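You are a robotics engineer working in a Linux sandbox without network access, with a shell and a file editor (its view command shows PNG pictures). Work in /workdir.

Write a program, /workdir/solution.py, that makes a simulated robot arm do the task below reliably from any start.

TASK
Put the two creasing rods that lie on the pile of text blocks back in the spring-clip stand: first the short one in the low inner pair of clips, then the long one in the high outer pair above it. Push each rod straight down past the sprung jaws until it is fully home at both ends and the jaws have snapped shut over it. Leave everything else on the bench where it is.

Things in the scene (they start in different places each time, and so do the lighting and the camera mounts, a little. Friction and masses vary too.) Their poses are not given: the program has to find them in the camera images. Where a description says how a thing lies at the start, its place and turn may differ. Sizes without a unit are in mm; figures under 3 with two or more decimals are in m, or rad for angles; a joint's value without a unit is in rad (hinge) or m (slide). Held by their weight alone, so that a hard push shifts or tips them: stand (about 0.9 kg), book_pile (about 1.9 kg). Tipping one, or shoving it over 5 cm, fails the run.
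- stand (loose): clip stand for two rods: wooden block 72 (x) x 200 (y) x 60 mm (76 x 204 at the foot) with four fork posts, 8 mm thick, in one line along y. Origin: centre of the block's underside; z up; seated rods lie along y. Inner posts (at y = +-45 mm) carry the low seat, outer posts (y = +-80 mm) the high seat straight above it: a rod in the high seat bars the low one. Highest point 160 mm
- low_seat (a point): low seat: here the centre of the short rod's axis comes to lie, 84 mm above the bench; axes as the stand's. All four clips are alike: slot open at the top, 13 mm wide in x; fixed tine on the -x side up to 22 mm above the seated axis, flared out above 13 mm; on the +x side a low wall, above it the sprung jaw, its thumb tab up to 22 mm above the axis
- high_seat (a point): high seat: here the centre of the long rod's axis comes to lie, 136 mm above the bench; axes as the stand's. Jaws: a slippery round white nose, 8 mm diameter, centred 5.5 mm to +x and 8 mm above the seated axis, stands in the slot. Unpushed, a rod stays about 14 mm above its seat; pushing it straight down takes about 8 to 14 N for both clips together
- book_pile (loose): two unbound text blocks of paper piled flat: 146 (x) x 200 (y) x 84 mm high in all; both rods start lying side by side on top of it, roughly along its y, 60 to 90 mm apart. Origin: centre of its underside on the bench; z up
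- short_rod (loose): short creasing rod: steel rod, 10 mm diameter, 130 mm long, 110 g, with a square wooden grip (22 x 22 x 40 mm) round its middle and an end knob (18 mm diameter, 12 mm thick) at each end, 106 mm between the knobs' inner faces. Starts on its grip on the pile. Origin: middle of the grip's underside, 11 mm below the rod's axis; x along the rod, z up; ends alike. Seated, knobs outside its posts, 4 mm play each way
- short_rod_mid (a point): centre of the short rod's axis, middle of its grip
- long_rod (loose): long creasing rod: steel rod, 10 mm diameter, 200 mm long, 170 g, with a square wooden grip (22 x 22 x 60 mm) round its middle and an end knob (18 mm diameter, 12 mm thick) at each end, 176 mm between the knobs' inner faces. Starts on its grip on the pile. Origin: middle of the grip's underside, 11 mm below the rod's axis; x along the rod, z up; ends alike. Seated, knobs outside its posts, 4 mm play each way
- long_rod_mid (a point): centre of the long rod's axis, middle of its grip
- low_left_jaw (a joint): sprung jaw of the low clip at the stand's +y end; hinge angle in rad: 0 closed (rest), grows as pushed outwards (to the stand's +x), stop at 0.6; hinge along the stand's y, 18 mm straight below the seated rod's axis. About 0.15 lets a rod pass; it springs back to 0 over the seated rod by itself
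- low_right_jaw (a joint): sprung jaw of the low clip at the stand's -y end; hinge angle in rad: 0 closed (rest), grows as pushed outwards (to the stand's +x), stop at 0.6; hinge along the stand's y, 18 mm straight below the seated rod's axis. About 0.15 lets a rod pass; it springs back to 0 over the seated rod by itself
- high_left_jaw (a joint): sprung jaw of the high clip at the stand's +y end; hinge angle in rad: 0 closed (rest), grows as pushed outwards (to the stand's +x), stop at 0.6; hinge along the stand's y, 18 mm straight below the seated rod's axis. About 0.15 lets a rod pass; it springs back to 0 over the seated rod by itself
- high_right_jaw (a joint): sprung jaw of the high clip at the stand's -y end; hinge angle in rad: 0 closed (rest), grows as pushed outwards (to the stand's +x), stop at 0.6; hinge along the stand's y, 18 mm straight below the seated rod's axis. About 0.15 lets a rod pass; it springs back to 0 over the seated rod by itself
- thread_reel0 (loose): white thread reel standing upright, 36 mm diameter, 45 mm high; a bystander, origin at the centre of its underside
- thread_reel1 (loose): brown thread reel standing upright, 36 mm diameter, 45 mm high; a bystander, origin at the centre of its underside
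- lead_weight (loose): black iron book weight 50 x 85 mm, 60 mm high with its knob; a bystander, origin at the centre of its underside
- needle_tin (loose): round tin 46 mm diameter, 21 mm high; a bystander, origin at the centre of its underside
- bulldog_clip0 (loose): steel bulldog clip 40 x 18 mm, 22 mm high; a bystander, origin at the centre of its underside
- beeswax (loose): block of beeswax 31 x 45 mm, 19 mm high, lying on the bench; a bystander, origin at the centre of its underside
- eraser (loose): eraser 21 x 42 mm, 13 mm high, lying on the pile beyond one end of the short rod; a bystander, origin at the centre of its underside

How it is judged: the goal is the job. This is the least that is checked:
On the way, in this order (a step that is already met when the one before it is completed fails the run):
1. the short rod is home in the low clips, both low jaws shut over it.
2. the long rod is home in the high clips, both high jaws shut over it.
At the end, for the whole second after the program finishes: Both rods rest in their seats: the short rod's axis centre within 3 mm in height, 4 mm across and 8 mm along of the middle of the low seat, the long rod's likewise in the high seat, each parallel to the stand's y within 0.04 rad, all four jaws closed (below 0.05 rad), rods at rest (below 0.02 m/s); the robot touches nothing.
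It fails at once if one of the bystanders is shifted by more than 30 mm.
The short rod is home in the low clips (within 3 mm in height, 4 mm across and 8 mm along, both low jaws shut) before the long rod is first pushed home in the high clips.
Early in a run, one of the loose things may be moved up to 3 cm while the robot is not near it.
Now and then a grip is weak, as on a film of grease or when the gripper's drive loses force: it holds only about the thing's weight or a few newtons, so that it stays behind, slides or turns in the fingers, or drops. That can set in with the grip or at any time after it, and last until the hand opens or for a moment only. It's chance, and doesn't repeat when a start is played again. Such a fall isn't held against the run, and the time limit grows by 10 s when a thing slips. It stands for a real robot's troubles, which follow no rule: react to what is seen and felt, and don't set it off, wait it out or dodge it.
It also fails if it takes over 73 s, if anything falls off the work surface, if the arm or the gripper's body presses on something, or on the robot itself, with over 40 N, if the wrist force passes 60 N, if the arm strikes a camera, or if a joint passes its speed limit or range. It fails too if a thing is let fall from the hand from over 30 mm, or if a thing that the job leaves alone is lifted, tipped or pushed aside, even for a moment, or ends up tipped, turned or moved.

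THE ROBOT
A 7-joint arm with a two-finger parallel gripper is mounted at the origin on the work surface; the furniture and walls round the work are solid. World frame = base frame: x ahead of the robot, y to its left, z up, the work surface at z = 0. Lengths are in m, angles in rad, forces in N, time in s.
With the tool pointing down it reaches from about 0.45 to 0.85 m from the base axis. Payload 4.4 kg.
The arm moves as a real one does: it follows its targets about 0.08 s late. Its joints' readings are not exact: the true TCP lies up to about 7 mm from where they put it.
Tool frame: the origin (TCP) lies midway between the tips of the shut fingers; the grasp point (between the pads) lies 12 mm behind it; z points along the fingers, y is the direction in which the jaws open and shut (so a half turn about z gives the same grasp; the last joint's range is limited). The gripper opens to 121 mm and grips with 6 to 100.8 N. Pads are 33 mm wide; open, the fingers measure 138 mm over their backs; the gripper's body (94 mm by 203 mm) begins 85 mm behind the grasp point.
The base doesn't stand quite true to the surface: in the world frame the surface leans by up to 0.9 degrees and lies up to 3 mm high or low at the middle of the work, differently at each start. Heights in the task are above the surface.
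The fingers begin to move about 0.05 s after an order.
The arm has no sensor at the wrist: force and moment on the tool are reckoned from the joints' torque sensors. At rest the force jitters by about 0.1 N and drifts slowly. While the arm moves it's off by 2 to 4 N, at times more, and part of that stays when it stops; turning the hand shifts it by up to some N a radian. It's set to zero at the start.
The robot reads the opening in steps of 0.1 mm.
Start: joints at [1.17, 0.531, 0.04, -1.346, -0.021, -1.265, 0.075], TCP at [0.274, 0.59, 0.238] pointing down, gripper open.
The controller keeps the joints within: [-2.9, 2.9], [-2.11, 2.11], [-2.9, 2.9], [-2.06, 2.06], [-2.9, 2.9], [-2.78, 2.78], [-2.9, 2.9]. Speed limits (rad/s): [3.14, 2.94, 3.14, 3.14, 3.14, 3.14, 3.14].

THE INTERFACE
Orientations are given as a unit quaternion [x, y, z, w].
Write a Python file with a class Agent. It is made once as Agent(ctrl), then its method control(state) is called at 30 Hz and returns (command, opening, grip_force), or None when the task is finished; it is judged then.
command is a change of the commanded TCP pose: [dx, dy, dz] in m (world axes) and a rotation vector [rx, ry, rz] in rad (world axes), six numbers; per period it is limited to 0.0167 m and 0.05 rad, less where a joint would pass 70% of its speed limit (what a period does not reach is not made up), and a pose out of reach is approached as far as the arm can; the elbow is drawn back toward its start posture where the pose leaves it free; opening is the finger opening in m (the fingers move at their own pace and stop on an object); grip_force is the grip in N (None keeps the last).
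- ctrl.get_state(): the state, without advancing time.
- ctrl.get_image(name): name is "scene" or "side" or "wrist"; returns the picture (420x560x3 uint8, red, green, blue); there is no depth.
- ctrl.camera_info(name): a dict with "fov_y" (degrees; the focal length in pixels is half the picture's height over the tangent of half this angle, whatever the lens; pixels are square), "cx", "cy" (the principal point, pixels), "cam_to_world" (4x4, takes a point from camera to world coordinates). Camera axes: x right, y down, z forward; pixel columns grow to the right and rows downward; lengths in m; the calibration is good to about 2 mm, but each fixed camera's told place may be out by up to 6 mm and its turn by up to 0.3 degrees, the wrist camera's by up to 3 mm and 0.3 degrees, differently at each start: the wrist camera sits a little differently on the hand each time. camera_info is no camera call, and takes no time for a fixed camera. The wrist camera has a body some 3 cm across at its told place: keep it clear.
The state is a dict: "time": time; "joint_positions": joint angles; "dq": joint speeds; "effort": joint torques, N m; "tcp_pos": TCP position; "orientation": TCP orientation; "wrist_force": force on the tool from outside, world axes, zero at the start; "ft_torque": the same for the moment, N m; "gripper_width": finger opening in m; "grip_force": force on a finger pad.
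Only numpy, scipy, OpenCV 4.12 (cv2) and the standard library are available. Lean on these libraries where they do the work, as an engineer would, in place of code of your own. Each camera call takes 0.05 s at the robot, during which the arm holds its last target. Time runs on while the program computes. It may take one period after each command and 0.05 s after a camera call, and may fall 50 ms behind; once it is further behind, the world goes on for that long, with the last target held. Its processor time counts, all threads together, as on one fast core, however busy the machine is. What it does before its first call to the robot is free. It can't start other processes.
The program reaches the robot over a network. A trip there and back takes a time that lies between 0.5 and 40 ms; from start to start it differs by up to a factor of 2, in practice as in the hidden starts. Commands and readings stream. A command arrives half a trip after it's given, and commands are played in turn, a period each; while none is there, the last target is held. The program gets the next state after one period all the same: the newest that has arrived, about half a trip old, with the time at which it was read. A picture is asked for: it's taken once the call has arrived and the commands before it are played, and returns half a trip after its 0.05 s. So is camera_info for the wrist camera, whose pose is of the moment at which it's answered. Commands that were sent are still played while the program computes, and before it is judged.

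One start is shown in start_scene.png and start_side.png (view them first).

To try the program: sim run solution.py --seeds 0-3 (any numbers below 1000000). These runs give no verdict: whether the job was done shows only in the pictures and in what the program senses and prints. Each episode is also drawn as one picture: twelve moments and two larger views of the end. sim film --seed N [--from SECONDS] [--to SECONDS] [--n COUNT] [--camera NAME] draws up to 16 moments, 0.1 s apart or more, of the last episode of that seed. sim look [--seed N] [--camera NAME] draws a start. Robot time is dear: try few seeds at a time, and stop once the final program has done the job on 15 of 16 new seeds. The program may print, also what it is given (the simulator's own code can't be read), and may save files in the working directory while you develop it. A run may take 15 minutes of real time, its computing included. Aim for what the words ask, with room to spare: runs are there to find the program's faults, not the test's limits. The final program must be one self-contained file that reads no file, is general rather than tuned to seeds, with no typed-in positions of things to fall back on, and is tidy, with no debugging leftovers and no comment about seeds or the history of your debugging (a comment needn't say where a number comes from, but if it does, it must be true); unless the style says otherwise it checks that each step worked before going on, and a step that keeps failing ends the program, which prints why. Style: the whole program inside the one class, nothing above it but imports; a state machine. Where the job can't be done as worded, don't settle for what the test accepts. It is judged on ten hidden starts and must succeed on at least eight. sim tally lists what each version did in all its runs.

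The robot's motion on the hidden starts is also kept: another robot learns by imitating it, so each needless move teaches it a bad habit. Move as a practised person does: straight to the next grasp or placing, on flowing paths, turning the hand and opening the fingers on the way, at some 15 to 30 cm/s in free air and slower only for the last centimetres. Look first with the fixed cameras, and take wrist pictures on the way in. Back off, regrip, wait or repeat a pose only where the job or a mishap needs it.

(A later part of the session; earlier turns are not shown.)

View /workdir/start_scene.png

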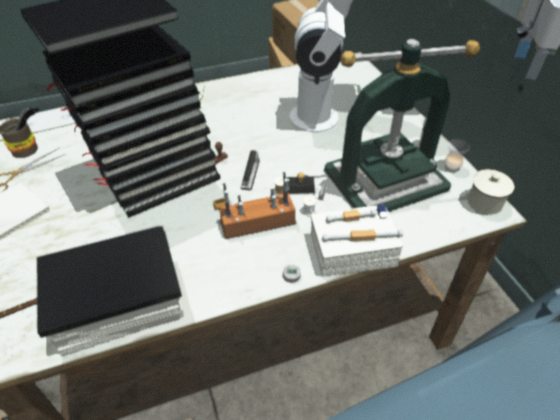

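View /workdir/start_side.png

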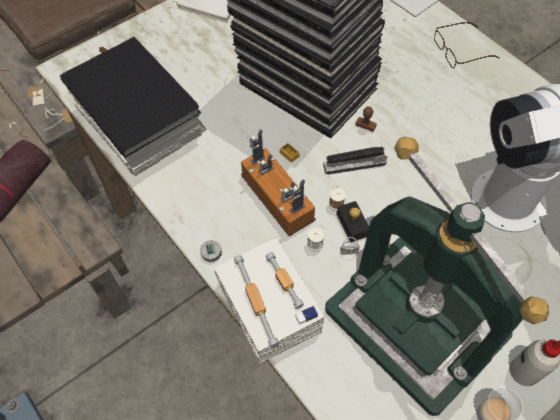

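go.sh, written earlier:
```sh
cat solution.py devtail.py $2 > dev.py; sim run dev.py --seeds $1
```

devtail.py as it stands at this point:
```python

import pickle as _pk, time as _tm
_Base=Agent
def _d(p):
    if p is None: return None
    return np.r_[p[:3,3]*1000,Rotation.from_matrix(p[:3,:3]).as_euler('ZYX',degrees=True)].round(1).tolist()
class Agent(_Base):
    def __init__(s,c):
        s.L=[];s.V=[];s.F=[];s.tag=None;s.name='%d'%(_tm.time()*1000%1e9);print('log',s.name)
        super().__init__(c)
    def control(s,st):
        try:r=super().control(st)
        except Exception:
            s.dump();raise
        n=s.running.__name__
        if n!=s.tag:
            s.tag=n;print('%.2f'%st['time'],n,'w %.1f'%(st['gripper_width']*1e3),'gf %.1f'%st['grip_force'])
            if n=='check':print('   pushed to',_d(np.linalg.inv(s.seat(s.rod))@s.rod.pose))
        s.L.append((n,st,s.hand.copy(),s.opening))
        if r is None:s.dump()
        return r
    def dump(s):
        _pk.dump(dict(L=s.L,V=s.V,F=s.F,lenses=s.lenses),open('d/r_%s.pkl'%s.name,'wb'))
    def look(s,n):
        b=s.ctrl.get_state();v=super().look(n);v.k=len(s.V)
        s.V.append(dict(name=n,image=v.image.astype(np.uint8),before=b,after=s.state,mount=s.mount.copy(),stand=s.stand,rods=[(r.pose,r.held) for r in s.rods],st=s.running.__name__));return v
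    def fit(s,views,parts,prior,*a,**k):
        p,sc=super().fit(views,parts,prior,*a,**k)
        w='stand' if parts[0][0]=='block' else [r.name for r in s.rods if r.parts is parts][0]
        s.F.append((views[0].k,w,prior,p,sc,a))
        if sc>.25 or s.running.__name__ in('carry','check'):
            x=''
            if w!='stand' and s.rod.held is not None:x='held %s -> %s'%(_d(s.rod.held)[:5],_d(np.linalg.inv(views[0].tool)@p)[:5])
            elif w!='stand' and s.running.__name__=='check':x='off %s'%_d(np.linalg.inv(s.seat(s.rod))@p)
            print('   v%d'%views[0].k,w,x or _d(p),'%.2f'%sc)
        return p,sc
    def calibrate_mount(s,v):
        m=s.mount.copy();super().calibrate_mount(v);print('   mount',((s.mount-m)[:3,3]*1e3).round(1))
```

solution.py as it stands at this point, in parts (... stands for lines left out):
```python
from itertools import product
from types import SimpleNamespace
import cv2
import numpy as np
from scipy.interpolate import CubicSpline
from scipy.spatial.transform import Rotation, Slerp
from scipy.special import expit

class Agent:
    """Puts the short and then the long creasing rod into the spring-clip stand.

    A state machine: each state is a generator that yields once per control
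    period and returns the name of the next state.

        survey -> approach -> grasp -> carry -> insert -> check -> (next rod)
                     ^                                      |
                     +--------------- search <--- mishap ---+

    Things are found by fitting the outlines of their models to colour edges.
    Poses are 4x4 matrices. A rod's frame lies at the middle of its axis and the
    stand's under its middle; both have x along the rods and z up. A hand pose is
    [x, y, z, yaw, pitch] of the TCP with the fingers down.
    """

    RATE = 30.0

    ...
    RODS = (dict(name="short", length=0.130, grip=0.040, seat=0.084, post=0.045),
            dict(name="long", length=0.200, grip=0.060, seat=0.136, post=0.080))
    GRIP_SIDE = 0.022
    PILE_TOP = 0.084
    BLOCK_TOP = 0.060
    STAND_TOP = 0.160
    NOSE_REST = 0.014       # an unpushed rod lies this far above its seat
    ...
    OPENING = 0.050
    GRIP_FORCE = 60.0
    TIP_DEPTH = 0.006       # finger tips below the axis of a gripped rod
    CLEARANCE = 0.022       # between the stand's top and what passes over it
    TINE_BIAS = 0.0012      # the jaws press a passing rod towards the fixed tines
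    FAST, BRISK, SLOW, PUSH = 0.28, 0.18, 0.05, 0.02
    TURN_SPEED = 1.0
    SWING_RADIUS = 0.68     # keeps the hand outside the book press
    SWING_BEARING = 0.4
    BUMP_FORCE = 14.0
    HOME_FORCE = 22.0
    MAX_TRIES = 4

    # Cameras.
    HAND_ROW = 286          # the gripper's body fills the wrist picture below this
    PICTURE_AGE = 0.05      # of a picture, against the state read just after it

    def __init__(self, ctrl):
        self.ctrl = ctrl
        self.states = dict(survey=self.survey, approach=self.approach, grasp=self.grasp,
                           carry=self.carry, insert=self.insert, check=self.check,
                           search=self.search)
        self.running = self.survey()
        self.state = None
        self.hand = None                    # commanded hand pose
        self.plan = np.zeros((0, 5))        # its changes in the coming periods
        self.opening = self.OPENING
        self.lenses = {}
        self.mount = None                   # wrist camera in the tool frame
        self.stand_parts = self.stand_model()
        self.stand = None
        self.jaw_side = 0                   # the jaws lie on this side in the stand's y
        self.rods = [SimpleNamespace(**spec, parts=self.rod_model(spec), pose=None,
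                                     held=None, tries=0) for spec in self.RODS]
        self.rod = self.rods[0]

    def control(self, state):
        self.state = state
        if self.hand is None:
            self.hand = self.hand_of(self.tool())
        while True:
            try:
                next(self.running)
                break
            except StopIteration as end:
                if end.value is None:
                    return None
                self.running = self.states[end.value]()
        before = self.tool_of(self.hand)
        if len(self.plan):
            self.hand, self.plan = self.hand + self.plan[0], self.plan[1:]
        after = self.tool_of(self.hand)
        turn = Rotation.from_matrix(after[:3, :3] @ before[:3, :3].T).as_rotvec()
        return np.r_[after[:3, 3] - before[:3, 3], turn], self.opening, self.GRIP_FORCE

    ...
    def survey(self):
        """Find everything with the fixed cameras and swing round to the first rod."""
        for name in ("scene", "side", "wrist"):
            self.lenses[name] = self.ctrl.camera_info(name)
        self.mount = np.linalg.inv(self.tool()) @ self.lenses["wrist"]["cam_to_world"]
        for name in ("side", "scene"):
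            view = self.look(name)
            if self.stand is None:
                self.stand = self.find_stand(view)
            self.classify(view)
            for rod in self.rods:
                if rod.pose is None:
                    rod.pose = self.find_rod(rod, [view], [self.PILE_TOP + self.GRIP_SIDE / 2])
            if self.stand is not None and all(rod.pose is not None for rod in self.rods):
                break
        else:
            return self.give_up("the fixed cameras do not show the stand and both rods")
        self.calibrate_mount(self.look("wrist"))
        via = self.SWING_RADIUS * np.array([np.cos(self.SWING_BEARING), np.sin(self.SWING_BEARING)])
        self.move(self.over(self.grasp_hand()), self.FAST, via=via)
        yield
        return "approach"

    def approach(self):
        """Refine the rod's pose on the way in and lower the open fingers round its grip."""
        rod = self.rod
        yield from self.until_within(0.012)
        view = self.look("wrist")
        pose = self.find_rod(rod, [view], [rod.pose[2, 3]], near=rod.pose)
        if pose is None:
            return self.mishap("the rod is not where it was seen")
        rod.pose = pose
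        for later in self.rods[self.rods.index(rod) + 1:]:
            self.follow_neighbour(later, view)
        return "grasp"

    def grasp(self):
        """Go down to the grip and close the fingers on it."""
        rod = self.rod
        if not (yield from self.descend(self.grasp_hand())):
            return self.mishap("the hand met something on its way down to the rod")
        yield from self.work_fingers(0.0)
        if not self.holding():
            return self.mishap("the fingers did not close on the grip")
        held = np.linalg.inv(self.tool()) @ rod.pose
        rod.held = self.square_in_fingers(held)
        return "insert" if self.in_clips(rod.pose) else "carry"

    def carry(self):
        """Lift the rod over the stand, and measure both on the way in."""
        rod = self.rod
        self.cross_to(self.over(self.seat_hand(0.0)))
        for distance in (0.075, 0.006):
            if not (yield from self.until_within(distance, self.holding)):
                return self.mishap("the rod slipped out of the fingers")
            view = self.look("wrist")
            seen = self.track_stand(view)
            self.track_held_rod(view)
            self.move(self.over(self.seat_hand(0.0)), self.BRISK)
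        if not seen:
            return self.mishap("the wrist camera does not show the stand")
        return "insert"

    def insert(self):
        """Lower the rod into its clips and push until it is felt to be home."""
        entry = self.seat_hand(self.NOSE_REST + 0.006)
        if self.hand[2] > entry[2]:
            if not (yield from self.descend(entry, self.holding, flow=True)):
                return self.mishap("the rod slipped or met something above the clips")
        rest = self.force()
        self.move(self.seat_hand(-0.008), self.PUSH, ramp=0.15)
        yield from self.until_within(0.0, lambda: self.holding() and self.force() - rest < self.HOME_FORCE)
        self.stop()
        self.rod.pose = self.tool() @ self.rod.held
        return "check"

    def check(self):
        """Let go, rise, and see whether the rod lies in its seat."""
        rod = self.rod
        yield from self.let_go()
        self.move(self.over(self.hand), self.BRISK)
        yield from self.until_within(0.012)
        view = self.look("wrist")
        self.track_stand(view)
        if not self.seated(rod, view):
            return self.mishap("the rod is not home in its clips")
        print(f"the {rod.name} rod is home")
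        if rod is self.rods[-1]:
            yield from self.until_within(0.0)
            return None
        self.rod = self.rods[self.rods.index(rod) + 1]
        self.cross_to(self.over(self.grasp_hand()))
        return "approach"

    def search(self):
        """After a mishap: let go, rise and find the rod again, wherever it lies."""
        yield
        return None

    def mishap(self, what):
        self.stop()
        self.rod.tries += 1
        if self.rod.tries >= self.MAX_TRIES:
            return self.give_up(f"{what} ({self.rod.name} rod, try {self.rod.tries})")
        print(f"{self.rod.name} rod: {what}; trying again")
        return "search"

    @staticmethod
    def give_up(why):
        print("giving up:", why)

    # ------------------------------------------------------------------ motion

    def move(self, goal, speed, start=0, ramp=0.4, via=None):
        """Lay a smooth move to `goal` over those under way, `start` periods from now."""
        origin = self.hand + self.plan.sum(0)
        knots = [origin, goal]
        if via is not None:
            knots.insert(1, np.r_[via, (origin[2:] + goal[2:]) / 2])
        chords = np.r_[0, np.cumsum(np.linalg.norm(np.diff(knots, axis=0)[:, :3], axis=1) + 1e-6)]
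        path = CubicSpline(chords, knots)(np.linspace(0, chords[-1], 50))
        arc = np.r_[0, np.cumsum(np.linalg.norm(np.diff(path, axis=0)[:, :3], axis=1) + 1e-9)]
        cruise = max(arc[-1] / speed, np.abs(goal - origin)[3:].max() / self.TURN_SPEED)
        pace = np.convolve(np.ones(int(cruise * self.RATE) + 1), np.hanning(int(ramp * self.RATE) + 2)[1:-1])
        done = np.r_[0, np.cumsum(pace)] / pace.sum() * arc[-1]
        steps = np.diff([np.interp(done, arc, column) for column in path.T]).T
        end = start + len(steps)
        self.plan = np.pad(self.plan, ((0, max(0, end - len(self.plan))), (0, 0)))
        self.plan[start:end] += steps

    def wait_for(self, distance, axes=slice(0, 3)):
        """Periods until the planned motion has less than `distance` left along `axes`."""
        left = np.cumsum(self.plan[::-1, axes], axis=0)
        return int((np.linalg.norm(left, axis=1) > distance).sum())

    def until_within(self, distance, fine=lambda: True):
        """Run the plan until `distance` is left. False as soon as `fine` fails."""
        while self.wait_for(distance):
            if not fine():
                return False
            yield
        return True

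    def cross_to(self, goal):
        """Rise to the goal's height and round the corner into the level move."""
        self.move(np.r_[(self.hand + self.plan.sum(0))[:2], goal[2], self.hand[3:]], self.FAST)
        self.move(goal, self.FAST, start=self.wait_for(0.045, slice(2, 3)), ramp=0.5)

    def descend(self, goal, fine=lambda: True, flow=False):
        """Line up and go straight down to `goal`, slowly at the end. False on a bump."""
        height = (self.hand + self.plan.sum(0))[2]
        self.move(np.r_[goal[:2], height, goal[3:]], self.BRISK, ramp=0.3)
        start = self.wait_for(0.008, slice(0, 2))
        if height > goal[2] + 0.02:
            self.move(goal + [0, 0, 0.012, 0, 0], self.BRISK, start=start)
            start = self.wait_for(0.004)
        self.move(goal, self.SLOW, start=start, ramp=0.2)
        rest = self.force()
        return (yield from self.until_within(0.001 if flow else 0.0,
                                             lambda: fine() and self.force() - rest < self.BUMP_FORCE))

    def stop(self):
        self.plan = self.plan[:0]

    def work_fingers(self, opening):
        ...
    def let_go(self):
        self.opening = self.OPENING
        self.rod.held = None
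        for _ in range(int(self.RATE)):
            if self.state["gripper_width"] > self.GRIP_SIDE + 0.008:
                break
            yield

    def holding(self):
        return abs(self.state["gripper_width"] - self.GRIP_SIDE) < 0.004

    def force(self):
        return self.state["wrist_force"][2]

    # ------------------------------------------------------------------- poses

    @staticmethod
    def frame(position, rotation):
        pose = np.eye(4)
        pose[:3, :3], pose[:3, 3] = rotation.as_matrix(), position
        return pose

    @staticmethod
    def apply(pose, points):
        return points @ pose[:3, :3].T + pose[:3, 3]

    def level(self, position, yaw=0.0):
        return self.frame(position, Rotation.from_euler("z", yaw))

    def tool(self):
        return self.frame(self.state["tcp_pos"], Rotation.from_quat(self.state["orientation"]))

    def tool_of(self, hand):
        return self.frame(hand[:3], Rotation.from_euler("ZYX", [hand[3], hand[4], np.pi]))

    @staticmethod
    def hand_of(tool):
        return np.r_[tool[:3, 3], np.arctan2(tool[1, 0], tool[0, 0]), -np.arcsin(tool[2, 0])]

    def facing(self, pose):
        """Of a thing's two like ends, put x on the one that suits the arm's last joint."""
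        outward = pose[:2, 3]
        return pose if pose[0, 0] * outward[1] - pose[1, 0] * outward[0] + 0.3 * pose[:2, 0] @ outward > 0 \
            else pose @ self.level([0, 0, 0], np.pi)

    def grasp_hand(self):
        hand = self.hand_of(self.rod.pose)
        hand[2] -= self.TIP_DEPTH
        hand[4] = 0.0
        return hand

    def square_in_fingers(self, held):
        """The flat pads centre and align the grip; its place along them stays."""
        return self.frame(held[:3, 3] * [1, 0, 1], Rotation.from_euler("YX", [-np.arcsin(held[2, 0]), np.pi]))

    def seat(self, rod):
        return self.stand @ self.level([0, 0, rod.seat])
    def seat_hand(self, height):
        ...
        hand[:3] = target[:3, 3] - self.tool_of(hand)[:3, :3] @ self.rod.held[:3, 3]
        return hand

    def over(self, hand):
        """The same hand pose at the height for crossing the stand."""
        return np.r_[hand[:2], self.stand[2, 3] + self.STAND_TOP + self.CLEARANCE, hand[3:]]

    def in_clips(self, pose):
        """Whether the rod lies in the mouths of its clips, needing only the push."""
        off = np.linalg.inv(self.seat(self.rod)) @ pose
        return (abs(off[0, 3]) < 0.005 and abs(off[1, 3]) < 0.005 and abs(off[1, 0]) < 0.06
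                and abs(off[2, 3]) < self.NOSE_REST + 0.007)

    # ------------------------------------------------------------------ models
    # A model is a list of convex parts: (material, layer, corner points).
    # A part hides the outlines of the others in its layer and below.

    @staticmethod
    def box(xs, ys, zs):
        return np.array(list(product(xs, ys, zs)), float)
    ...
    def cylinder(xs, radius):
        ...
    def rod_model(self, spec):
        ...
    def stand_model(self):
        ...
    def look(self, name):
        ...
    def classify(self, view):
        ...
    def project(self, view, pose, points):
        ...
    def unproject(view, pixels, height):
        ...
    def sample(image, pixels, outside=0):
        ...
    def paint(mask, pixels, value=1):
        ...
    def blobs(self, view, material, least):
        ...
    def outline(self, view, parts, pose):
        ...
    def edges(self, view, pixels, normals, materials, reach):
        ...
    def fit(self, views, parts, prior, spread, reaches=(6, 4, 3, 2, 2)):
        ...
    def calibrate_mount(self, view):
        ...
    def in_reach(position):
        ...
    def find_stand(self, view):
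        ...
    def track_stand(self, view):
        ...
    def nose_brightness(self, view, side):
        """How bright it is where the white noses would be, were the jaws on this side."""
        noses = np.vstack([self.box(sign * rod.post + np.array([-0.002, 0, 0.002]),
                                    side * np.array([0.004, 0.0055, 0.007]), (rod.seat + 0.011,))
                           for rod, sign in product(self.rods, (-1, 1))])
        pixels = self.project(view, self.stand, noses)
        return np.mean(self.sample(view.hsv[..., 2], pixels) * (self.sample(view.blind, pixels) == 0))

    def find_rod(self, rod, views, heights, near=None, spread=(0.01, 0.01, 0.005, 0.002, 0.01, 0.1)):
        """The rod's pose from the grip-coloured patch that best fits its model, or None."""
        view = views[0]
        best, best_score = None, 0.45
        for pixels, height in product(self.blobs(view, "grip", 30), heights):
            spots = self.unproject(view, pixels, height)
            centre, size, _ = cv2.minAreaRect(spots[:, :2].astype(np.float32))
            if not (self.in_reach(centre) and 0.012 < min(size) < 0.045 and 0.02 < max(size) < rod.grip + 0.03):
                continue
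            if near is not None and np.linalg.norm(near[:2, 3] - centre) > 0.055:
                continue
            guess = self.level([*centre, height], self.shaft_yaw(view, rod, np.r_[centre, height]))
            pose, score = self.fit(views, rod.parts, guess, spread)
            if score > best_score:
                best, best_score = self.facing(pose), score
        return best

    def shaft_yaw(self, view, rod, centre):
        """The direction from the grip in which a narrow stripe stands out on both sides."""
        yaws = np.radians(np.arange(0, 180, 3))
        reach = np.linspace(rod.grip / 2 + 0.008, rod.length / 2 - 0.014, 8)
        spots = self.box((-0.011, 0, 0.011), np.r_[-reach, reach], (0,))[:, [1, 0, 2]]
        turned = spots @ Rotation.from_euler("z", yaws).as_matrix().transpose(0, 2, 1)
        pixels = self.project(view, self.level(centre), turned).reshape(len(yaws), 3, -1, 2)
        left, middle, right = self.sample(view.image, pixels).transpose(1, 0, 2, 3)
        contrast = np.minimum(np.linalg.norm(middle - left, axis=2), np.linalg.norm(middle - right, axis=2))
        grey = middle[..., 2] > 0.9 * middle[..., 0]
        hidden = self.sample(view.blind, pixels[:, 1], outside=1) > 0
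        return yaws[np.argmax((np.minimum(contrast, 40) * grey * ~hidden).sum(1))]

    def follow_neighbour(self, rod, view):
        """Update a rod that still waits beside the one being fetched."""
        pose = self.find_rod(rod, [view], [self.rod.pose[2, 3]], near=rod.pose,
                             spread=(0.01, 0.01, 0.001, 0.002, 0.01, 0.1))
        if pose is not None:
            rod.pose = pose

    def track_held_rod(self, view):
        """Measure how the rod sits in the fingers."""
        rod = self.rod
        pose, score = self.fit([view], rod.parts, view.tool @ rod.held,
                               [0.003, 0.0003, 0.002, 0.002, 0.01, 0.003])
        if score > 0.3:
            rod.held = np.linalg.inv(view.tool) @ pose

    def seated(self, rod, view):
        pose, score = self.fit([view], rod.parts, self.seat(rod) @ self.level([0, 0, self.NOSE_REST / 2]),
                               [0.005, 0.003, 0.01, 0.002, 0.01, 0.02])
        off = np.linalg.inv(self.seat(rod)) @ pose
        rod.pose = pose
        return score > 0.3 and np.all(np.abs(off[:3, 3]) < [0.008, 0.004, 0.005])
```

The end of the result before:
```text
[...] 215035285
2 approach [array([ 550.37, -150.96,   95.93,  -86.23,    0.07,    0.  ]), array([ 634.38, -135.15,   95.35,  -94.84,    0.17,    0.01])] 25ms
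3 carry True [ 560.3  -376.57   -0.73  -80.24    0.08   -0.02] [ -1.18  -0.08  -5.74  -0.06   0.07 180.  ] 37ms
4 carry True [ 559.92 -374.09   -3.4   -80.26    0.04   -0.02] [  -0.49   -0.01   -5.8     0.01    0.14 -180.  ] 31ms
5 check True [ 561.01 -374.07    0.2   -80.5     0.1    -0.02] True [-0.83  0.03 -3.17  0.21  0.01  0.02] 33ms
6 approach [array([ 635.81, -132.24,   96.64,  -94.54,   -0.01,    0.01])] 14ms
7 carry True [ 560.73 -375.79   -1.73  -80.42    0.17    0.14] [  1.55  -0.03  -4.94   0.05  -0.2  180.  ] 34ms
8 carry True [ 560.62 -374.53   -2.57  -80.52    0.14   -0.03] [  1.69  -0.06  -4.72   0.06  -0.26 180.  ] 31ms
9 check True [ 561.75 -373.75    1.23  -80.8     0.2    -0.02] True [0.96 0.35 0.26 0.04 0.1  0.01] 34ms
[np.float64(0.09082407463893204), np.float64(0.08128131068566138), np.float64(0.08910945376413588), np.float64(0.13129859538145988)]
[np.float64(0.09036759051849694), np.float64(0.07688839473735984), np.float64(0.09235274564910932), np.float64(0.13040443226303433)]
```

```bash
cd /workdir; python3 - <<'E'
s=open('solution.py').read()
def rep(a,b,new):
    global s
    i=s.index(a);j=s.index(b,i) if b else len(s);s=s[:i]+new+s[j:]
def sub(a,b):
    global s
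    assert s.count(a)==1,a
    s=s.replace(a,b)
rep('        survey -> approach','    Things are found','''        survey -> approach -> grasp -> carry -> insert -> check -> (next rod)

    A mishap leads to `search`, and from there to `press` if the rod lies in the
    mouths of its clips, or else to `inspect` and a new grasp.

''')
rep('        self.states = ','        self.running','''        self.states = {state.__name__: state for state in (
            self.survey, self.approach, self.grasp, self.carry, self.insert, self.check,
            self.search, self.inspect, self.press)}
''')
sub('held=None, tries=0)','held=None, felt_home=False, tries=0)')
sub('''    MAX_TRIES = 4
''','''    MAX_TRIES = 5
''')
sub('''HOME_FORCE = 22.0''','''HOME_FORCE = 20.0''')
sub('''    # Cameras.
''','''    # Cameras. The spreads say how far a rod may be from a guess at it, in shifts and turns.
    LYING_FLAT = (0.01, 0.01, 0.005, 0.002, 0.01, 0.1)
    LYING_ANYHOW = (0.02, 0.02, 0.03, 0.05, 0.2, 0.1)
''')
sub('PICTURE_AGE = 0.05 ','PICTURE_AGE = 0.054')
rep('    def approach(self)','    @staticmethod\n    def give_up','''    def approach(self):
        """Measure the rod with the wrist camera on the way in."""
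        rod = self.rod
        yield from self.until_within(0.012)
        view = self.look("wrist")
        pose = self.find_rod(rod, view, [rod.pose[2, 3]], near=rod.pose)
        if pose is None:
            return self.mishap("the rod is not where it was seen")
        rod.pose = pose
        if rod is self.rods[0]:
            waiting = self.rods[1]
            pose = self.find_rod(waiting, view, [pose[2, 3]], near=waiting.pose)
            waiting.pose = waiting.pose if pose is None else pose
        return "grasp"

    def grasp(self):
        """Go down to the grip and close the fingers on it."""
        rod = self.rod
        goal = self.grasp_hand()
        self.opening = self.room_for_fingers()
        if not (yield from self.descend(goal)):
            if self.state["tcp_pos"][2] > goal[2] + self.TIP_DEPTH + 0.003:
                return self.mishap("the hand met something on its way down to the rod")
            self.unload(0.002)
        yield from self.close_fingers()
        if not self.holding():
            return self.mishap("the fingers did not close on the grip")
        rod.held = self.square_in_fingers(np.linalg.inv(self.tool()) @ rod.pose)
        return "insert" if self.in_slots(rod.pose) else "carry"

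    def carry(self):
        """Lift the rod over the stand, and measure both on the way in."""
        self.cross_to(self.over(self.seat_hand(0.0)))
        for distance in (0.075, 0.003):
            if not (yield from self.until_within(distance, self.holding)):
                return self.mishap("the rod slipped out of the fingers")
            view = self.look("wrist")
            self.track_held_rod(view)
            seen = self.track_stand(view)
            self.move(self.over(self.seat_hand(0.0)), self.BRISK)
        return "insert" if seen else self.mishap("the wrist camera does not show the stand")

    def insert(self):
        """Lower the rod into its clips and push until it is felt to be home."""
        entry = self.seat_hand(self.NOSE_REST + 0.006)
        entry[2] = min(entry[2], self.hand[2])
        if not (yield from self.descend(entry, self.holding, flow=True)):
            return self.mishap("the rod met something above the clips" if self.holding()
                               else "the rod slipped out of the fingers")
        yield from self.push_home(self.seat_hand(0.0), self.holding)
        return "check"

    def check(self):
        """Let go, rise, and see whether the rod lies in its seat."""
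        rod = self.rod
        yield from self.let_go()
        self.move(self.over(self.hand), self.BRISK)
        yield from self.until_within(0.012)
        view = self.look("wrist")
        rod.pose = self.seat(rod)
        self.track_stand(view)
        if not rod.felt_home:
            return self.mishap("the rod was not felt to reach its seat")
        if not self.seen_home(view):
            return self.mishap("the rod is not seen to lie in its seat")
        print(f"the {rod.name} rod is home")
        if rod is self.rods[-1]:
            yield from self.until_within(0.0)
            return None
        self.rod = self.rods[1]
        self.cross_to(self.over(self.grasp_hand()))
        return "approach"

    def search(self):
        """After a mishap: let go, rise and find the rod again, wherever it lies."""
        rod = self.rod
        yield from self.let_go()
        heights = self.stand[2, 3] + np.array([0.011, 0.05, 0.09, 0.14])
        for rise in (0.0, 0.12):
            self.cross_to(self.over(np.r_[self.planned()[:4], 0.0]) + [0, 0, rise, 0, 0])
            yield from self.come_to_rest()
            for name in ("wrist", "side", "scene"):
                view = self.look(name)
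                pose = None
                if name == "wrist":
                    self.track_stand(view)
                    self.search_view = view
                    pose = self.find_in_slots(view)
                if pose is None:
                    pose = self.find_rod(rod, view, heights, spread=self.LYING_ANYHOW)
                if pose is not None:
                    rod.pose = pose
                    return "press" if self.in_slots(pose, along=0.0045) else "inspect"
        return self.mishap("no camera shows the rod")

    def inspect(self):
        """A fallen rod may lie at any height and slant: measure it again from close by."""
        rod = self.rod
        near = self.grasp_hand() + [0, 0, 0.065, 0, 0]
        self.cross_to(np.r_[near[:2], max(near[2], self.over(near)[2]), near[3:]])
        yield from self.until_within(0.008)
        if not (yield from self.descend(near)):
            return self.mishap("the hand met something above the rod")
        yield from self.come_to_rest()
        view = self.look("wrist")
        pose = self.find_rod(rod, view, [rod.pose[2, 3]], near=rod.pose, spread=self.LYING_ANYHOW)
        if pose is None:
            return self.mishap("the rod is not where it was seen")
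        both, score = self.fit([view, self.search_view], rod.parts, pose, self.LYING_ANYHOW, (8, 6, 4, 3, 2, 2))
        rod.pose = both if score > 0.5 else pose
        return "grasp"

    def press(self):
        """Push a rod that lies in the mouths of its clips home with the shut fingertips."""
        goal = self.hand_of(self.seat(self.rod) @ self.level(
            [0, -self.jaw_side * self.TINE_BIAS, self.GRIP_SIDE / 2]))
        self.opening = 0.0
        self.move(self.over(goal), self.BRISK)
        yield from self.close_fingers()
        if not (yield from self.descend(goal + [0, 0, self.NOSE_REST + 0.006, 0, 0], flow=True)):
            return self.mishap("the fingertips met something above the rod")
        yield from self.push_home(goal)
        self.move(self.planned() + [0, 0, 0.01, 0, 0], self.BRISK, ramp=0.2)
        yield from self.until_within(0.001)
        return "check"

    def mishap(self, what):
        """Brake, count the failure and name the state that deals with it."""
        self.plan = self.plan[:6] * np.linspace(0.9, 0.1, 6)[:len(self.plan), None]
        rod = self.rod
        rod.tries += 1
        if rod.tries >= self.MAX_TRIES:
            return self.give_up(f"{rod.name} rod, try {rod.tries}: {what}")
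        print(f"{rod.name} rod: {what}; trying again")
        return "carry" if rod.held is not None and self.holding() else "search"

''')
sub('''        self.stand = None
''','''        self.stand = None
        self.search_view = None
''')
sub('self.find_rod(rod, [view], [self.PILE','self.find_rod(rod, view, [self.PILE')
sub('origin = self.hand + self.plan.sum(0)','origin = self.planned()')
sub('''    def move(self, goal''','''    def planned(self):
        return self.hand + self.plan.sum(0)

    def move(self, goal''')
rep('    def cross_to','    def holding','''    def come_to_rest(self):
        yield from self.until_within(0.0)
        for _ in range(6):
            yield

    def cross_to(self, goal):
        """Rise to the goal's height and round the corner into the level move."""
        origin = self.planned()
        self.move(np.r_[origin[:2], goal[2], origin[3], goal[4] if origin[4] else 0.0], self.FAST)
        self.move(goal, self.FAST, start=self.wait_for(0.045, slice(2, 3)), ramp=0.5)

    def descend(self, goal, fine=lambda: True, flow=False):
        """Line up and go straight down to `goal`, slowly at the end; with `flow`, return
        just before the end for the next move to follow on. False on a bump."""
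        height = self.planned()[2]
        self.move(np.r_[goal[:2], height, goal[3:]], self.BRISK, ramp=0.3)
        start = self.wait_for(0.008, slice(0, 2))
        if height > goal[2] + 0.02:
            self.move(goal + [0, 0, 0.012, 0, 0], self.BRISK, start=start)
            start = self.wait_for(0.004)
        self.move(goal, self.SLOW, start=start, ramp=0.2)
        rest = self.force()
        if (yield from self.until_within(0.001 if flow else 0.0,
                                         lambda: fine() and self.force() - rest < self.BUMP_FORCE)):
            return True
        self.unload()
        return False

    def push_home(self, goal, fine=lambda: True):
        """Push down until the force is well past the jaws', and note whether that
        happened at the height of `goal`."""
        rest = self.force()
        self.move(goal - [0, 0, 0.008, 0, 0], self.PUSH, ramp=0.15)
        yield from self.until_within(0.0, lambda: fine() and self.force() - rest < self.HOME_FORCE)
        self.rod.felt_home = (self.force() - rest >= self.HOME_FORCE
                              and abs(self.state["tcp_pos"][2] - goal[2]) < 0.0055)
        self.unload()

    def unload(self, extra=0.0):
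        """Drop the plan and take the target back up to where the hand really is."""
        rise = max(0.0, self.state["tcp_pos"][2] - self.hand[2]) + extra
        self.plan = np.outer([0.4, 0.3, 0.2, 0.1], [0, 0, rise, 0, 0])

    def close_fingers(self):
        self.opening = 0.0
        widths = []
        while len(widths) < 7 or (np.ptp(widths[-3:]) > 0.0003 and len(widths) < self.RATE):
            widths.append(self.state["gripper_width"])
            yield

    def let_go(self):
        """Open the fingers and wait until a rod that was between them is free."""
        self.opening = self.OPENING
        held, self.rod.held = self.rod.held, None
        for _ in range(int(self.RATE)):
            if held is None or self.state["gripper_width"] > self.GRIP_SIDE + 0.008:
                break
            yield

''')
rep('    @staticmethod\n    def hand_of','    def square_in','''    @staticmethod
    def hand_of(pose):
        """The hand pose with the same place and x axis, its yaw within the last joint's range."""
        yaw = (np.arctan2(pose[1, 0], pose[0, 0]) + 1.4 * np.pi) % (2 * np.pi) - 1.4 * np.pi
        return np.r_[pose[:3, 3], yaw, -np.arcsin(pose[2, 0])]

    def facing(self, pose):
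        """Of a thing's two like ends, put x on the one that suits the arm's last joint."""
        easiest = np.arctan2(pose[1, 3], pose[0, 3]) - 1.0
        suits = pose[:2, 0] @ [np.cos(easiest), np.sin(easiest)] > 0
        return pose if suits else pose @ self.level([0, 0, 0], np.pi)

    def grasp_hand(self):
        """The hand pose for gripping the rod, tilted only if the rod clearly slants."""
        hand = self.hand_of(self.rod.pose)
        hand[4] = np.clip(hand[4], -0.6, 0.6) if abs(hand[4]) > 0.12 else 0.0
        hand[:3] += self.TIP_DEPTH * self.tool_of(hand)[:3, 2]
        return hand

    def room_for_fingers(self):
        """The opening that keeps the fingers clear of the other rod, and of whatever a
        fallen one lies beside."""
        other = next(rod for rod in self.rods if rod is not self.rod)
        _, across, above = self.apply(np.linalg.inv(other.pose), self.rod.pose[:3, 3])
        widest = 0.038 if self.rod.tries else self.OPENING
        return np.clip(abs(across) - 0.009, 0.03, widest) if abs(above) < self.GRIP_SIDE else widest

''')
rep('    def in_clips','    # ------------------------------------------------------------------ models','''    def in_slots(self, pose, along=0.015):
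        """Whether the rod lies in the slots of its clips, within `along` of their middle."""
        off = np.linalg.inv(self.seat(self.rod)) @ pose
        return (abs(off[0, 3]) < along and abs(off[1, 3]) < 0.005 and abs(off[1, 0]) < 0.06
                and -0.01 < off[2, 3] < self.NOSE_REST + 0.012)

''')
rep('    def find_rod(','    def shaft_yaw','''    def find_rod(self, rod, view, heights, near=None, spread=LYING_FLAT):
        """The rod's pose from the grip-coloured patch that best fits its model, or None."""
        other = next(each for each in self.rods if each is not rod)
        best, best_score = None, 0.45
        for pixels, height in product(self.blobs(view, "grip", 30), heights):
            spots = self.unproject(view, pixels, height)
            centre, size, _ = cv2.minAreaRect(spots[:, :2].astype(np.float32))
            if not (self.in_reach(centre) and 0.012 < min(size) < 0.045 and 0.02 < max(size) < rod.grip + 0.03):
                continue
            if near is not None and np.linalg.norm(near[:2, 3] - centre) > 0.055:
                continue
            guess = self.level([*centre, height], self.shaft_yaw(view, rod, np.r_[centre, height]))
            pose, score = self.fit([view], rod.parts, guess, spread)
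            if score > best_score and (score > 0.75 or score > self.fit([view], other.parts, guess, spread)[1]):
                best, best_score = self.facing(pose), score
        return best

''')
rep('    def follow_neighbour',None,'''    def track_held_rod(self, view):
        """Measure how the rod sits in the fingers; it may have slid or turned in them."""
        rod = self.rod
        pose, score = self.fit([view], rod.parts, view.tool @ rod.held,
                               [0.004, 0.0003, 0.003, 0.002, 0.01, 0.003], (8, 5, 3, 2, 2))
        if score > 0.3:
            rod.held = np.linalg.inv(view.tool) @ pose

    def find_in_slots(self, view):
        """The rod's pose if it lies in its clips, whether home or on the jaws, or None."""
        fits = [self.fit([view], self.rod.parts, self.seat(self.rod) @ self.level([0, 0, height]),
                         [0.005, 0.003, 0.008, 0.002, 0.02, 0.02]) for height in (0.0, self.NOSE_REST)]
        pose, score = max(fits, key=lambda fit: fit[1])
        return pose if score > 0.5 and self.in_slots(pose) else None

    def seen_home(self, view):
        pose = self.find_in_slots(view)
        if pose is None:
            return False
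        along, across, above = self.apply(np.linalg.inv(self.seat(self.rod)), pose[:3, 3])
        return abs(along) < 0.007 and abs(across) < 0.0035 and above < 0.0045
''')
open('solution.py','w').write(s)
d=open('devtail.py').read()
d=d.replace("""            if n=='check':print('   pushed to',_d(np.linalg.inv(s.seat(s.rod))@s.rod.pose))
""","")
d+='''    def push_home(s,goal,*a):
        f0=s.state['wrist_force'];m=np.zeros(2)
        for _ in super().push_home(goal,*a):
            m=np.maximum(m,[abs(s.state['wrist_force']-f0)[0],abs(s.state['tcp_pos'][0]-s.hand[0])*1e3]);yield
        print('   pushed to %.1f'%((s.state['tcp_pos'][2]-goal[2])*1e3),s.rod.felt_home,'lateral N,mm',m.round(1))
'''
open('devtail.py','w').write(d)
E
sh go.sh 3-8
```

```text
seed 3: ran (19.69 s, 0.09 s of it while the program computed)
  peaks (forces smoothed over 0.04 s; joint_speed as a share of its limit): {'wrist_N': 25.1, 'joint_speed': 0.41}
  printed:
    log 215272213
       v0 stand [592.8, -170.9, -0.3, -99.5, 0.0, 0.0] 0.90
       v0 short [385.5, -361.3, 95.1, 117.6, 0.0, 0.0] 0.56
       v0 long [383.4, -360.7, 95.4, 118.4, 0.1, 0.0] 0.77
       v0 short [449.4, -317.2, 95.9, 117.6, 0.1, -0.0] 0.70
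       v0 long [454.3, -323.4, 95.5, 120.2, -0.0, 0.0] 0.51
       v0 short [496.1, -135.6, 95.5, 10.7, 0.0, 0.0] 0.30
       v0 long [383.4, -360.7, 95.4, 118.4, 0.1, 0.0] 0.77
       v0 long [453.0, -323.1, 95.6, 114.2, -0.0, -0.0] 0.52
       mount [ 0.  -0.2  3. ]
    0.00 survey w 121.2 gf 0.0
    0.27 approach w 121.2 gf 0.0
       v2 short [455.3, -314.6, 93.7, 118.5, 0.0, -0.0] 0.94
       v2 long [389.7, -358.2, 91.6, 119.4, 0.1, 0.0] 0.89
    4.43 grasp w 50.0 gf 0.0
    6.03 carry w 21.8 gf 59.8
       v3 short held [0.2, 0.0, -5.9, 0.0, 0.0] -> [0.9, 0.1, -6.5, 0.1, 0.1] 0.97
       v3 stand [616.8, -174.1, -1.2, -98.5, -0.0, 0.2] 0.91
       v4 short held [0.9, 0.1, -6.5, 0.1, 0.1] -> [0.5, 0.0, -5.8, 0.0, 0.0] 0.96
       v4 stand [616.6, -174.7, -0.2, -98.6, -0.0, 0.2] 0.98
    7.61 insert w 21.8 gf 59.8
       pushed to 1.7 True lateral N,mm [4.2 0.7]
    9.84 check w 21.8 gf 59.9
       v5 stand [618.3, -174.4, 1.3, -98.4, 0.0, 0.2] 0.96
       v5 short off [-0.8, -1.3, -2.5, -0.2, 0.9, -0.0] 0.90
       v5 short off [-0.5, -1.3, 0.2, -0.1, 0.9, -0.0] 0.89
    the short rod is home
    10.74 approach w 50.0 gf 0.0
       v6 long [389.4, -358.7, 92.0, 119.0, -0.1, -0.0] 0.86
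    12.11 grasp w 50.0 gf 0.0
    13.78 carry w 21.8 gf 59.8
       v7 long held [0.6, 0.0, -5.8, 0.0, -0.1] -> [1.1, 0.0, -1.3, 0.0, -0.1] 0.99
       v7 stand [617.2, -175.0, 1.0, -98.2, -0.0, 0.3] 0.96
       v8 long held [1.1, 0.0, -1.3, 0.0, -0.1] -> [1.0, 0.2, -2.3, -0.0, -0.2] 0.48
       v8 stand [617.8, -174.8, 1.0, -98.4, -0.0, 0.3] 0.96
    15.64 insert w 21.7 gf 60.0
       pushed to 2.0 True lateral N,mm [6.2 0.7]
    17.51 check w 21.7 gf 60.0
       v9 stand [620.3, -175.0, 1.9, -98.3, 0.0, 0.3] 0.97
       v9 long off [-0.2, -2.6, -1.1, 0.0, 0.0, -0.0] 0.97
       v9 long off [-0.2, -2.6, -0.3, 0.0, 0.1, -0.0] 0.98
    the long rod is home
seed 4: ran (19.29 s, 0.08 s of it while the program computed)
  peaks (forces smoothed over 0.04 s; joint_speed as a share of its limit): {'wrist_N': 24.05, 'joint_speed': 0.17}
  printed:
    log 215272098
       v0 stand [501.8, -404.8, -0.0, -90.5, 0.0, -0.0] 0.82
       v0 short [573.3, -175.0, 94.8, 107.5, -0.0, 0.0] 0.73
       v0 long [575.8, -180.5, 98.0, 105.9, 0.2, 0.0] 0.47
       v0 short [643.7, -146.4, 94.5, 95.5, 0.0, 0.0] 0.56
       v0 long [575.4, -181.2, 96.0, 109.2, 0.1, 0.0] 0.44
       v0 long [643.7, -146.7, 93.3, 94.3, -0.1, -0.0] 0.95
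       mount [ 0.  -0.4 -0.8]
    0.00 survey w 121.2 gf 0.0
    0.27 approach w 121.2 gf 0.0
       v2 short [579.8, -169.1, 98.0, 108.4, -0.2, -0.0] 0.85
       v2 long [649.3, -139.9, 97.4, 95.0, -0.0, -0.0] 0.81
    3.80 grasp w 50.0 gf 0.0
    5.37 carry w 21.7 gf 60.0
       v3 short held [0.3, 0.0, -6.0, 0.0, -0.2] -> [0.9, -0.1, -4.9, -0.1, -0.7] 0.93
       v3 stand [517.7, -383.0, 4.0, -89.7, 0.0, 0.1] 0.98
       v4 short held [0.9, -0.1, -4.9, -0.1, -0.7] -> [0.6, -0.2, -4.1, -0.0, -1.0] 0.77
       v4 stand [516.7, -383.8, 4.3, -89.7, 0.0, 0.1] 0.98
    7.00 insert w 21.7 gf 60.0
       pushed to -2.1 True lateral N,mm [3.9 0.9]
    9.40 check w 21.7 gf 60.0
       v5 stand [517.4, -384.7, 4.2, -89.4, 0.0, 0.2] 0.99
       v5 short off [-1.6, -0.7, -1.2, -0.1, -0.2, 0.0] 0.86
       v5 short off [-1.4, -0.7, -1.2, -0.1, 0.2, 0.0] 0.87
    the short rod is home
    10.30 approach w 50.0 gf 0.0
       v6 long [647.9, -143.5, 97.2, 94.8, -0.1, -0.0] 0.98
    11.60 grasp w 50.0 gf 0.0
    13.21 carry w 21.8 gf 60.0
       v7 long held [0.3, 0.0, -6.0, 0.0, -0.1] -> [-0.8, -0.2, -5.9, 0.0, -0.2] 0.81
       v7 stand [518.6, -383.2, 4.0, -89.4, 0.0, 0.2] 0.95
       v8 long held [-0.8, -0.2, -5.9, 0.0, -0.2] -> [-0.7, -0.2, -6.3, 0.0, -0.3] 0.57
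       v8 stand [517.9, -383.7, 4.4, -89.4, 0.0, 0.2] 0.95
    15.01 insert w 21.8 gf 60.0
       pushed to -0.4 True lateral N,mm [4.8 1.3]
    17.07 check w 21.8 gf 60.0
       v9 stand [517.9, -384.7, 4.2, -89.3, 0.0, 0.2] 0.98
       v9 long off [-0.9, 0.5, -1.0, 0.2, 0.6, 0.0] 0.85
       v9 long off [-0.9, 0.5, -1.1, 0.2, 0.6, 0.0] 0.81
    the long rod is home
seed 5: ran (19.69 s, 0.1 s of it while the program computed)
  peaks (forces smoothed over 0.04 s; joint_speed as a share of its limit): {'wrist_N': 30.63, 'joint_speed': 0.17}
  printed:
    log 215272162
       v0 stand [436.5, -373.8, -0.4, -100.1, 0.0, 0.0] 0.88
       v0 short [417.4, -145.8, 94.1, 132.0, 0.0, 0.0] 0.29
       v0 short [567.8, -150.2, 94.9, 86.3, -0.0, 0.0] 0.87
       v0 short [645.9, -154.3, 95.2, 81.1, 0.0, -0.0] 0.65
       v0 long [567.9, -154.5, 95.4, 85.1, 0.0, 0.0] 0.50
       v0 short [567.8, -150.2, 94.9, 86.3, -0.0, 0.0] 0.87
       v0 long [646.0, -152.4, 92.9, 79.5, -0.2, -0.0] 0.94
       mount [ 0.  -1.1  0.7]
    0.00 survey w 121.2 gf 0.0
    0.30 approach w 121.2 gf 0.0
       v2 short [573.6, -148.4, 96.7, 86.6, -0.1, -0.0] 0.87
       v2 long [651.5, -149.8, 97.0, 79.8, -0.2, -0.0] 0.86
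    3.77 grasp w 50.0 gf 0.0
    5.42 carry w 21.8 gf 60.0
       v3 short held [0.0, 0.0, -6.1, 0.0, -0.1] -> [0.0, 0.3, -5.7, -0.0, -0.5] 0.88
       v3 stand [414.6, -364.3, -1.8, -99.7, 0.1, 0.1] 0.84
       v4 short held [0.0, 0.3, -5.7, -0.0, -0.5] -> [-0.6, 0.2, -5.0, -0.1, -0.9] 0.96
       v4 stand [415.1, -364.2, -1.9, -99.9, 0.1, 0.1] 0.99
    7.20 insert w 21.8 gf 60.0
       pushed to -0.9 True lateral N,mm [4.8 1.2]
    9.55 check w 21.8 gf 60.0
       v5 stand [416.2, -365.2, 0.6, -99.9, 0.1, 0.1] 0.97
       v5 short off [-1.0, -0.8, -5.0, -0.2, 0.2, -0.0] 0.90
       v5 short off [-0.8, -0.6, 1.3, -0.1, -0.0, -0.0] 0.85
    the short rod is home
    10.45 approach w 50.0 gf 0.0
       v6 long [650.9, -150.3, 96.7, 79.9, -0.1, 0.0] 0.99
    11.93 grasp w 50.0 gf 0.0
    13.58 carry w 21.8 gf 60.0
       v7 long held [-0.2, 0.0, -6.2, 0.0, -0.1] -> [-0.1, 0.0, -5.2, 0.1, -0.4] 0.77
       v7 stand [415.9, -364.5, -1.4, -99.9, 0.2, 0.3] 0.91
       v8 long held [-0.1, 0.0, -5.2, 0.1, -0.4] -> [-0.1, 0.1, -7.5, 0.0, -0.5] 0.85
       v8 stand [416.7, -364.4, -1.5, -99.9, 0.2, 0.3] 0.98
    15.53 insert w 21.8 gf 60.0
       pushed to 1.2 True lateral N,mm [5.8 1. ]
    17.45 check w 21.8 gf 60.0
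       v9 stand [416.5, -365.0, 0.4, -100.0, 0.2, 0.3] 0.98
       v9 long off [-0.6, 0.5, -1.5, -0.1, -0.1, -0.0] 0.89
       v9 long off [-0.5, 0.6, -1.4, -0.2, -0.1, -0.0] 0.89
    the long rod is home
seed 6: ran (1.56 s, 0.08 s of it while the program computed)
  peaks (forces smoothed over 0.04 s; joint_speed as a share of its limit): {'wrist_N': 0.04, 'joint_speed': 0.0}
  printed:
    log 215272098
       v0 stand [461.8, -410.2, -0.1, -100.9, 0.0, -0.0] 0.90
       v0 short [622.7, -148.2, 94.7, 96.4, -0.0, 0.0] 0.71
       v0 long [622.9, -154.7, 96.1, 95.4, 0.0, 0.0] 0.51
       v0 long [622.9, -154.7, 96.1, 95.4, 0.0, 0.0] 0.51
       v0 short [622.7, -148.2, 94.7, 96.4, -0.0, 0.0] 0.71
       v1 long [544.4, -170.6, 94.2, 104.1, 0.0, -0.0] 0.38
    giving up: the fixed cameras do not show the stand and both rods
    0.00 survey w 121.2 gf 0.0
seed 7: ran (19.77 s, 0.07 s of it while the program computed)
  peaks (forces smoothed over 0.04 s; joint_speed as a share of its limit): {'wrist_N': 26.06, 'joint_speed': 0.22}
  printed:
    log 215278415
       v0 stand [601.4, -54.1, -0.0, -93.8, 0.0, 0.0] 0.90
       v0 short [463.7, -307.9, 94.5, 96.5, 0.0, 0.0] 0.73
       v0 long [463.3, -310.6, 95.2, 96.0, 0.0, 0.0] 0.84
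       v0 short [535.6, -304.6, 94.3, 96.1, -0.1, -0.0] 0.91
       v0 long [463.3, -310.6, 95.2, 96.0, 0.0, 0.0] 0.84
       v0 long [535.7, -305.9, 94.9, 97.5, -0.0, 0.0] 0.52
       mount [0.  0.5 2.5]
    0.00 survey w 121.2 gf 0.0
    0.27 approach w 121.2 gf 0.0
       v2 short [541.2, -302.8, 97.5, 97.0, -0.2, -0.0] 0.94
       v2 long [468.9, -309.6, 96.1, 96.4, -0.0, 0.0] 0.85
    4.30 grasp w 50.0 gf 0.0
    5.95 carry w 21.8 gf 59.9
       v3 short held [0.3, 0.0, -5.9, 0.0, -0.2] -> [0.7, 0.0, -7.2, -0.1, -0.3] 0.97
       v3 stand [592.3, -58.2, 0.2, -93.5, 0.0, 0.0] 0.95
       v4 short held [0.7, 0.0, -7.2, -0.1, -0.3] -> [-0.4, 0.1, -4.2, -0.0, -0.7] 0.95
       v4 stand [592.9, -59.7, 1.9, -93.5, 0.0, 0.0] 0.97
    7.66 insert w 21.8 gf 59.9
       pushed to 1.7 True lateral N,mm [6.1 1.1]
    9.90 check w 21.8 gf 59.9
       v5 stand [594.1, -58.7, 5.8, -93.2, 0.1, 0.1] 0.96
       v5 short off [0.9, -0.8, -3.7, 0.0, 0.6, 0.0] 0.85
       v5 short off [1.2, -0.6, 7.1, 0.2, 0.4, 0.0] 0.80
    the short rod is home
    10.77 approach w 50.0 gf 0.0
       v6 long [469.8, -307.9, 96.3, 96.0, -0.2, -0.0] 0.92
    12.07 grasp w 50.0 gf 0.0
    13.75 carry w 21.8 gf 59.9
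       v7 long held [0.4, 0.0, -6.0, 0.0, -0.2] -> [2.3, 0.1, -6.5, -0.2, -0.3] 0.92
       v7 stand [593.9, -57.3, 5.2, -93.6, 0.1, 0.0] 0.95
       v8 long held [2.3, 0.1, -6.5, -0.2, -0.3] -> [2.4, 0.1, -6.8, -0.2, -0.4] 0.79
       v8 stand [593.5, -59.8, 5.1, -93.3, 0.1, 0.1] 0.97
    15.57 insert w 21.8 gf 59.9
       pushed to 0.8 True lateral N,mm [4.6 0.9]
    17.54 check w 21.8 gf 59.9
       v9 stand [594.9, -58.8, 6.3, -93.1, 0.2, 0.1] 0.98
       v9 long off [0.7, -1.1, -1.1, -0.3, 0.4, -0.0] 0.92
       v9 long off [0.7, -1.1, -0.8, -0.2, 0.5, -0.0] 0.91
    the long rod is home
seed 8: ran (28.06 s, 0.57 s of it while the program computed)
  peaks (forces smoothed over 0.04 s; joint_speed as a share of its limit): {'wrist_N': 28.03, 'joint_speed': 0.15}
  printed:
    log 215304988
       v0 stand [594.8, -38.7, -0.1, -87.2, -0.0, 0.0] 0.87
       v0 short [461.0, -436.5, 95.9, 63.9, 0.1, -0.0] 0.81
       v0 short [534.3, -461.8, 94.8, 65.4, 0.1, -0.0] 0.86
       v0 short [418.7, 295.0, 94.9, 118.9, 0.0, -0.0] 0.29
       v0 long [462.8, -431.7, 94.9, 63.7, 0.1, -0.0] 0.86
       v0 long [533.7, -463.1, 95.0, 67.2, 0.0, -0.0] 0.60
       v0 long [416.7, 299.4, 95.3, 119.9, 0.0, -0.0] 0.39
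       mount [0.  0.4 2.5]
    0.00 survey w 121.2 gf 0.0
    0.24 approach w 121.2 gf 0.0
       v2 short [544.1, -447.8, 91.6, 65.0, -0.2, 0.0] 0.95
       v2 long [472.3, -417.1, 90.5, 64.1, 0.1, -0.0] 0.76
    4.88 grasp w 50.0 gf 0.0
    6.67 carry w 21.8 gf 63.1
       v3 short held [0.0, 0.0, -5.0, 0.0, -0.3] -> [1.9, 0.1, -5.4, -0.0, -0.5] 0.13
       v3 stand [616.6, -21.9, -3.7, -86.8, 0.0, -0.0] 0.93
       v4 short held [0.0, 0.0, -5.0, 0.0, -0.3] -> [1.1, 0.2, -5.0, 0.1, -0.7] 0.36
       v4 stand [615.8, -23.5, -2.5, -86.7, 0.0, -0.0] 0.98
    9.01 insert w 21.8 gf 60.0
       pushed to -2.3 True lateral N,mm [2.8 1. ]
    11.47 check w 21.8 gf 60.0
       v5 stand [616.6, -23.1, 0.7, -86.8, 0.0, -0.0] 0.97
       v5 short off [0.4, -0.6, -0.3, 0.1, 1.0, -0.0] 0.13
       v5 short off [0.7, -0.6, 4.6, 0.1, 0.9, 0.0] 0.07
    short rod: the rod is not seen to lie in its seat; trying again
    12.38 search w 50.0 gf 0.0
       v6 stand [616.5, -23.1, 1.2, -86.8, 0.0, -0.0] 0.98
       v7 short [445.5, -461.6, 52.6, 64.0, 2.4, -1.0] 0.83
       v7 short [460.3, -437.6, 94.1, 63.8, 3.3, -0.6] 0.88
       v7 short [478.6, -406.9, 141.3, 64.5, 4.5, 0.0] 0.67
       v7 short [411.1, -327.2, 9.5, -1.1, 0.1, -0.8] 0.33
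       v7 short [587.3, -40.0, 1.0, 91.8, -4.5, 1.1] 0.33
       v7 short [596.9, -31.7, 36.8, 91.6, -7.9, -0.2] 0.29
       v7 short [440.5, 297.9, 151.8, 121.7, 2.9, -1.0] 0.29
    13.04 inspect w 50.0 gf 0.0
    short rod: the rod is not where it was seen; trying again
    16.16 search w 50.0 gf 0.0
       v9 short [468.0, -430.7, 126.7, 63.7, -1.9, 3.1] 0.45
       v10 short [431.9, -295.0, 53.6, 138.9, -0.4, 0.0] 0.32
       v10 short [445.8, -278.7, 86.2, 144.4, 1.5, -0.1] 0.35
       v10 short [467.3, -252.2, 139.8, 141.8, 3.9, 0.1] 0.43
       v10 short [369.0, -224.0, 13.7, 69.4, 1.7, 0.7] 0.29
       v10 short [385.2, -211.4, 44.8, 79.7, -8.6, 1.1] 0.30
       v10 short [405.2, -186.0, 88.8, 70.1, 9.2, 1.8] 0.36
       v10 short [593.3, -57.0, 18.7, 95.1, 9.2, 0.4] 0.57
       v10 long [588.6, -62.3, 3.6, 92.8, 3.5, 1.9] 0.66
       v10 short [600.2, -48.5, 46.7, 95.1, 8.9, 1.4] 0.54
       v10 long [595.9, -54.7, 33.3, 90.8, -2.7, 2.3] 0.62
       v10 short [605.8, -41.9, 68.1, 93.9, 4.4, 0.8] 0.57
       v10 long [603.6, -46.8, 65.3, 90.0, -8.1, 3.3] 0.62
       v10 short [619.4, -25.6, 121.8, 92.1, -3.1, 1.2] 0.64
       v10 long [616.8, -34.2, 114.0, 89.5, -11.2, 2.9] 0.40
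       v10 short [403.2, 301.1, 64.8, 119.8, 0.4, -0.7] 0.27
    16.93 inspect w 50.0 gf 0.0
    short rod: the rod is not where it was seen; trying again
    19.54 search w 50.0 gf 0.0
       v12 stand [616.5, -22.9, 0.7, -86.8, 0.0, -0.0] 0.98
       v13 short [445.4, -461.9, 52.7, 64.0, 2.0, -1.4] 0.79
       v13 short [460.2, -437.5, 94.5, 63.8, 4.0, -0.2] 0.88
       v13 short [479.3, -406.1, 142.9, 64.4, 3.3, -0.0] 0.76
    20.21 inspect w 50.0 gf 0.0
       v14 short [471.9, -422.3, 93.8, 63.5, 0.3, -1.5] 0.42
    short rod: the rod is not where it was seen; trying again
    23.27 search w 50.0 gf 0.0
       v15 short [468.0, -430.0, 116.2, 63.7, -3.3, -0.6] 0.59
       v15 long [469.2, -427.7, 110.5, 63.5, -1.0, -0.9] 0.60
       v16 short [419.2, -312.2, 19.0, 154.6, 5.0, -0.6] 0.43
       v16 short [428.5, -296.4, 48.5, 139.1, 1.5, -0.1] 0.50
       v16 long [433.7, -295.8, 51.4, 137.0, 3.5, -0.1] 0.32
       v16 short [445.7, -277.9, 87.2, 124.7, 4.3, -0.0] 0.41
       v16 short [468.4, -250.8, 142.9, 142.9, 5.8, 0.3] 0.50
       v16 short [369.1, -224.6, 8.2, 67.1, 4.1, 1.6] 0.45
       v16 short [385.3, -208.1, 46.3, 66.5, 0.1, 1.3] 0.33
       v16 short [403.2, -189.6, 85.2, 68.2, 4.7, 2.0] 0.36
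       v16 short [593.2, -59.3, 19.7, 93.8, 4.5, 0.3] 0.59
       v16 long [587.5, -62.8, 0.0, 92.1, 3.4, 2.2] 0.65
       v16 short [602.2, -47.0, 55.4, 94.6, 7.5, 1.2] 0.64
       v16 long [595.4, -55.2, 31.6, 91.5, -2.4, 2.5] 0.62
       v16 short [604.5, -43.6, 63.3, 94.1, 5.4, 0.5] 0.54
       v16 short [617.2, -28.2, 114.2, 91.8, -3.6, 1.2] 0.72
       v16 long [617.8, -32.5, 118.2, 89.9, -11.2, 2.4] 0.40
       v16 short [441.5, 297.7, 153.8, 122.4, 1.3, -0.4] 0.28
    24.03 inspect w 50.0 gf 0.0
    giving up: short rod, try 5: the rod is not where it was seen
seed 3 drawn, picture: /workdir/pics/film_11_3.png
seed 4 drawn, picture: /workdir/pics/film_11_4.png
seed 5 drawn, picture: /workdir/pics/film_11_5.png
seed 7 drawn, picture: /workdir/pics/film_11_7.png
seed 8 drawn, picture: /workdir/pics/film_11_8.png
6 run
```

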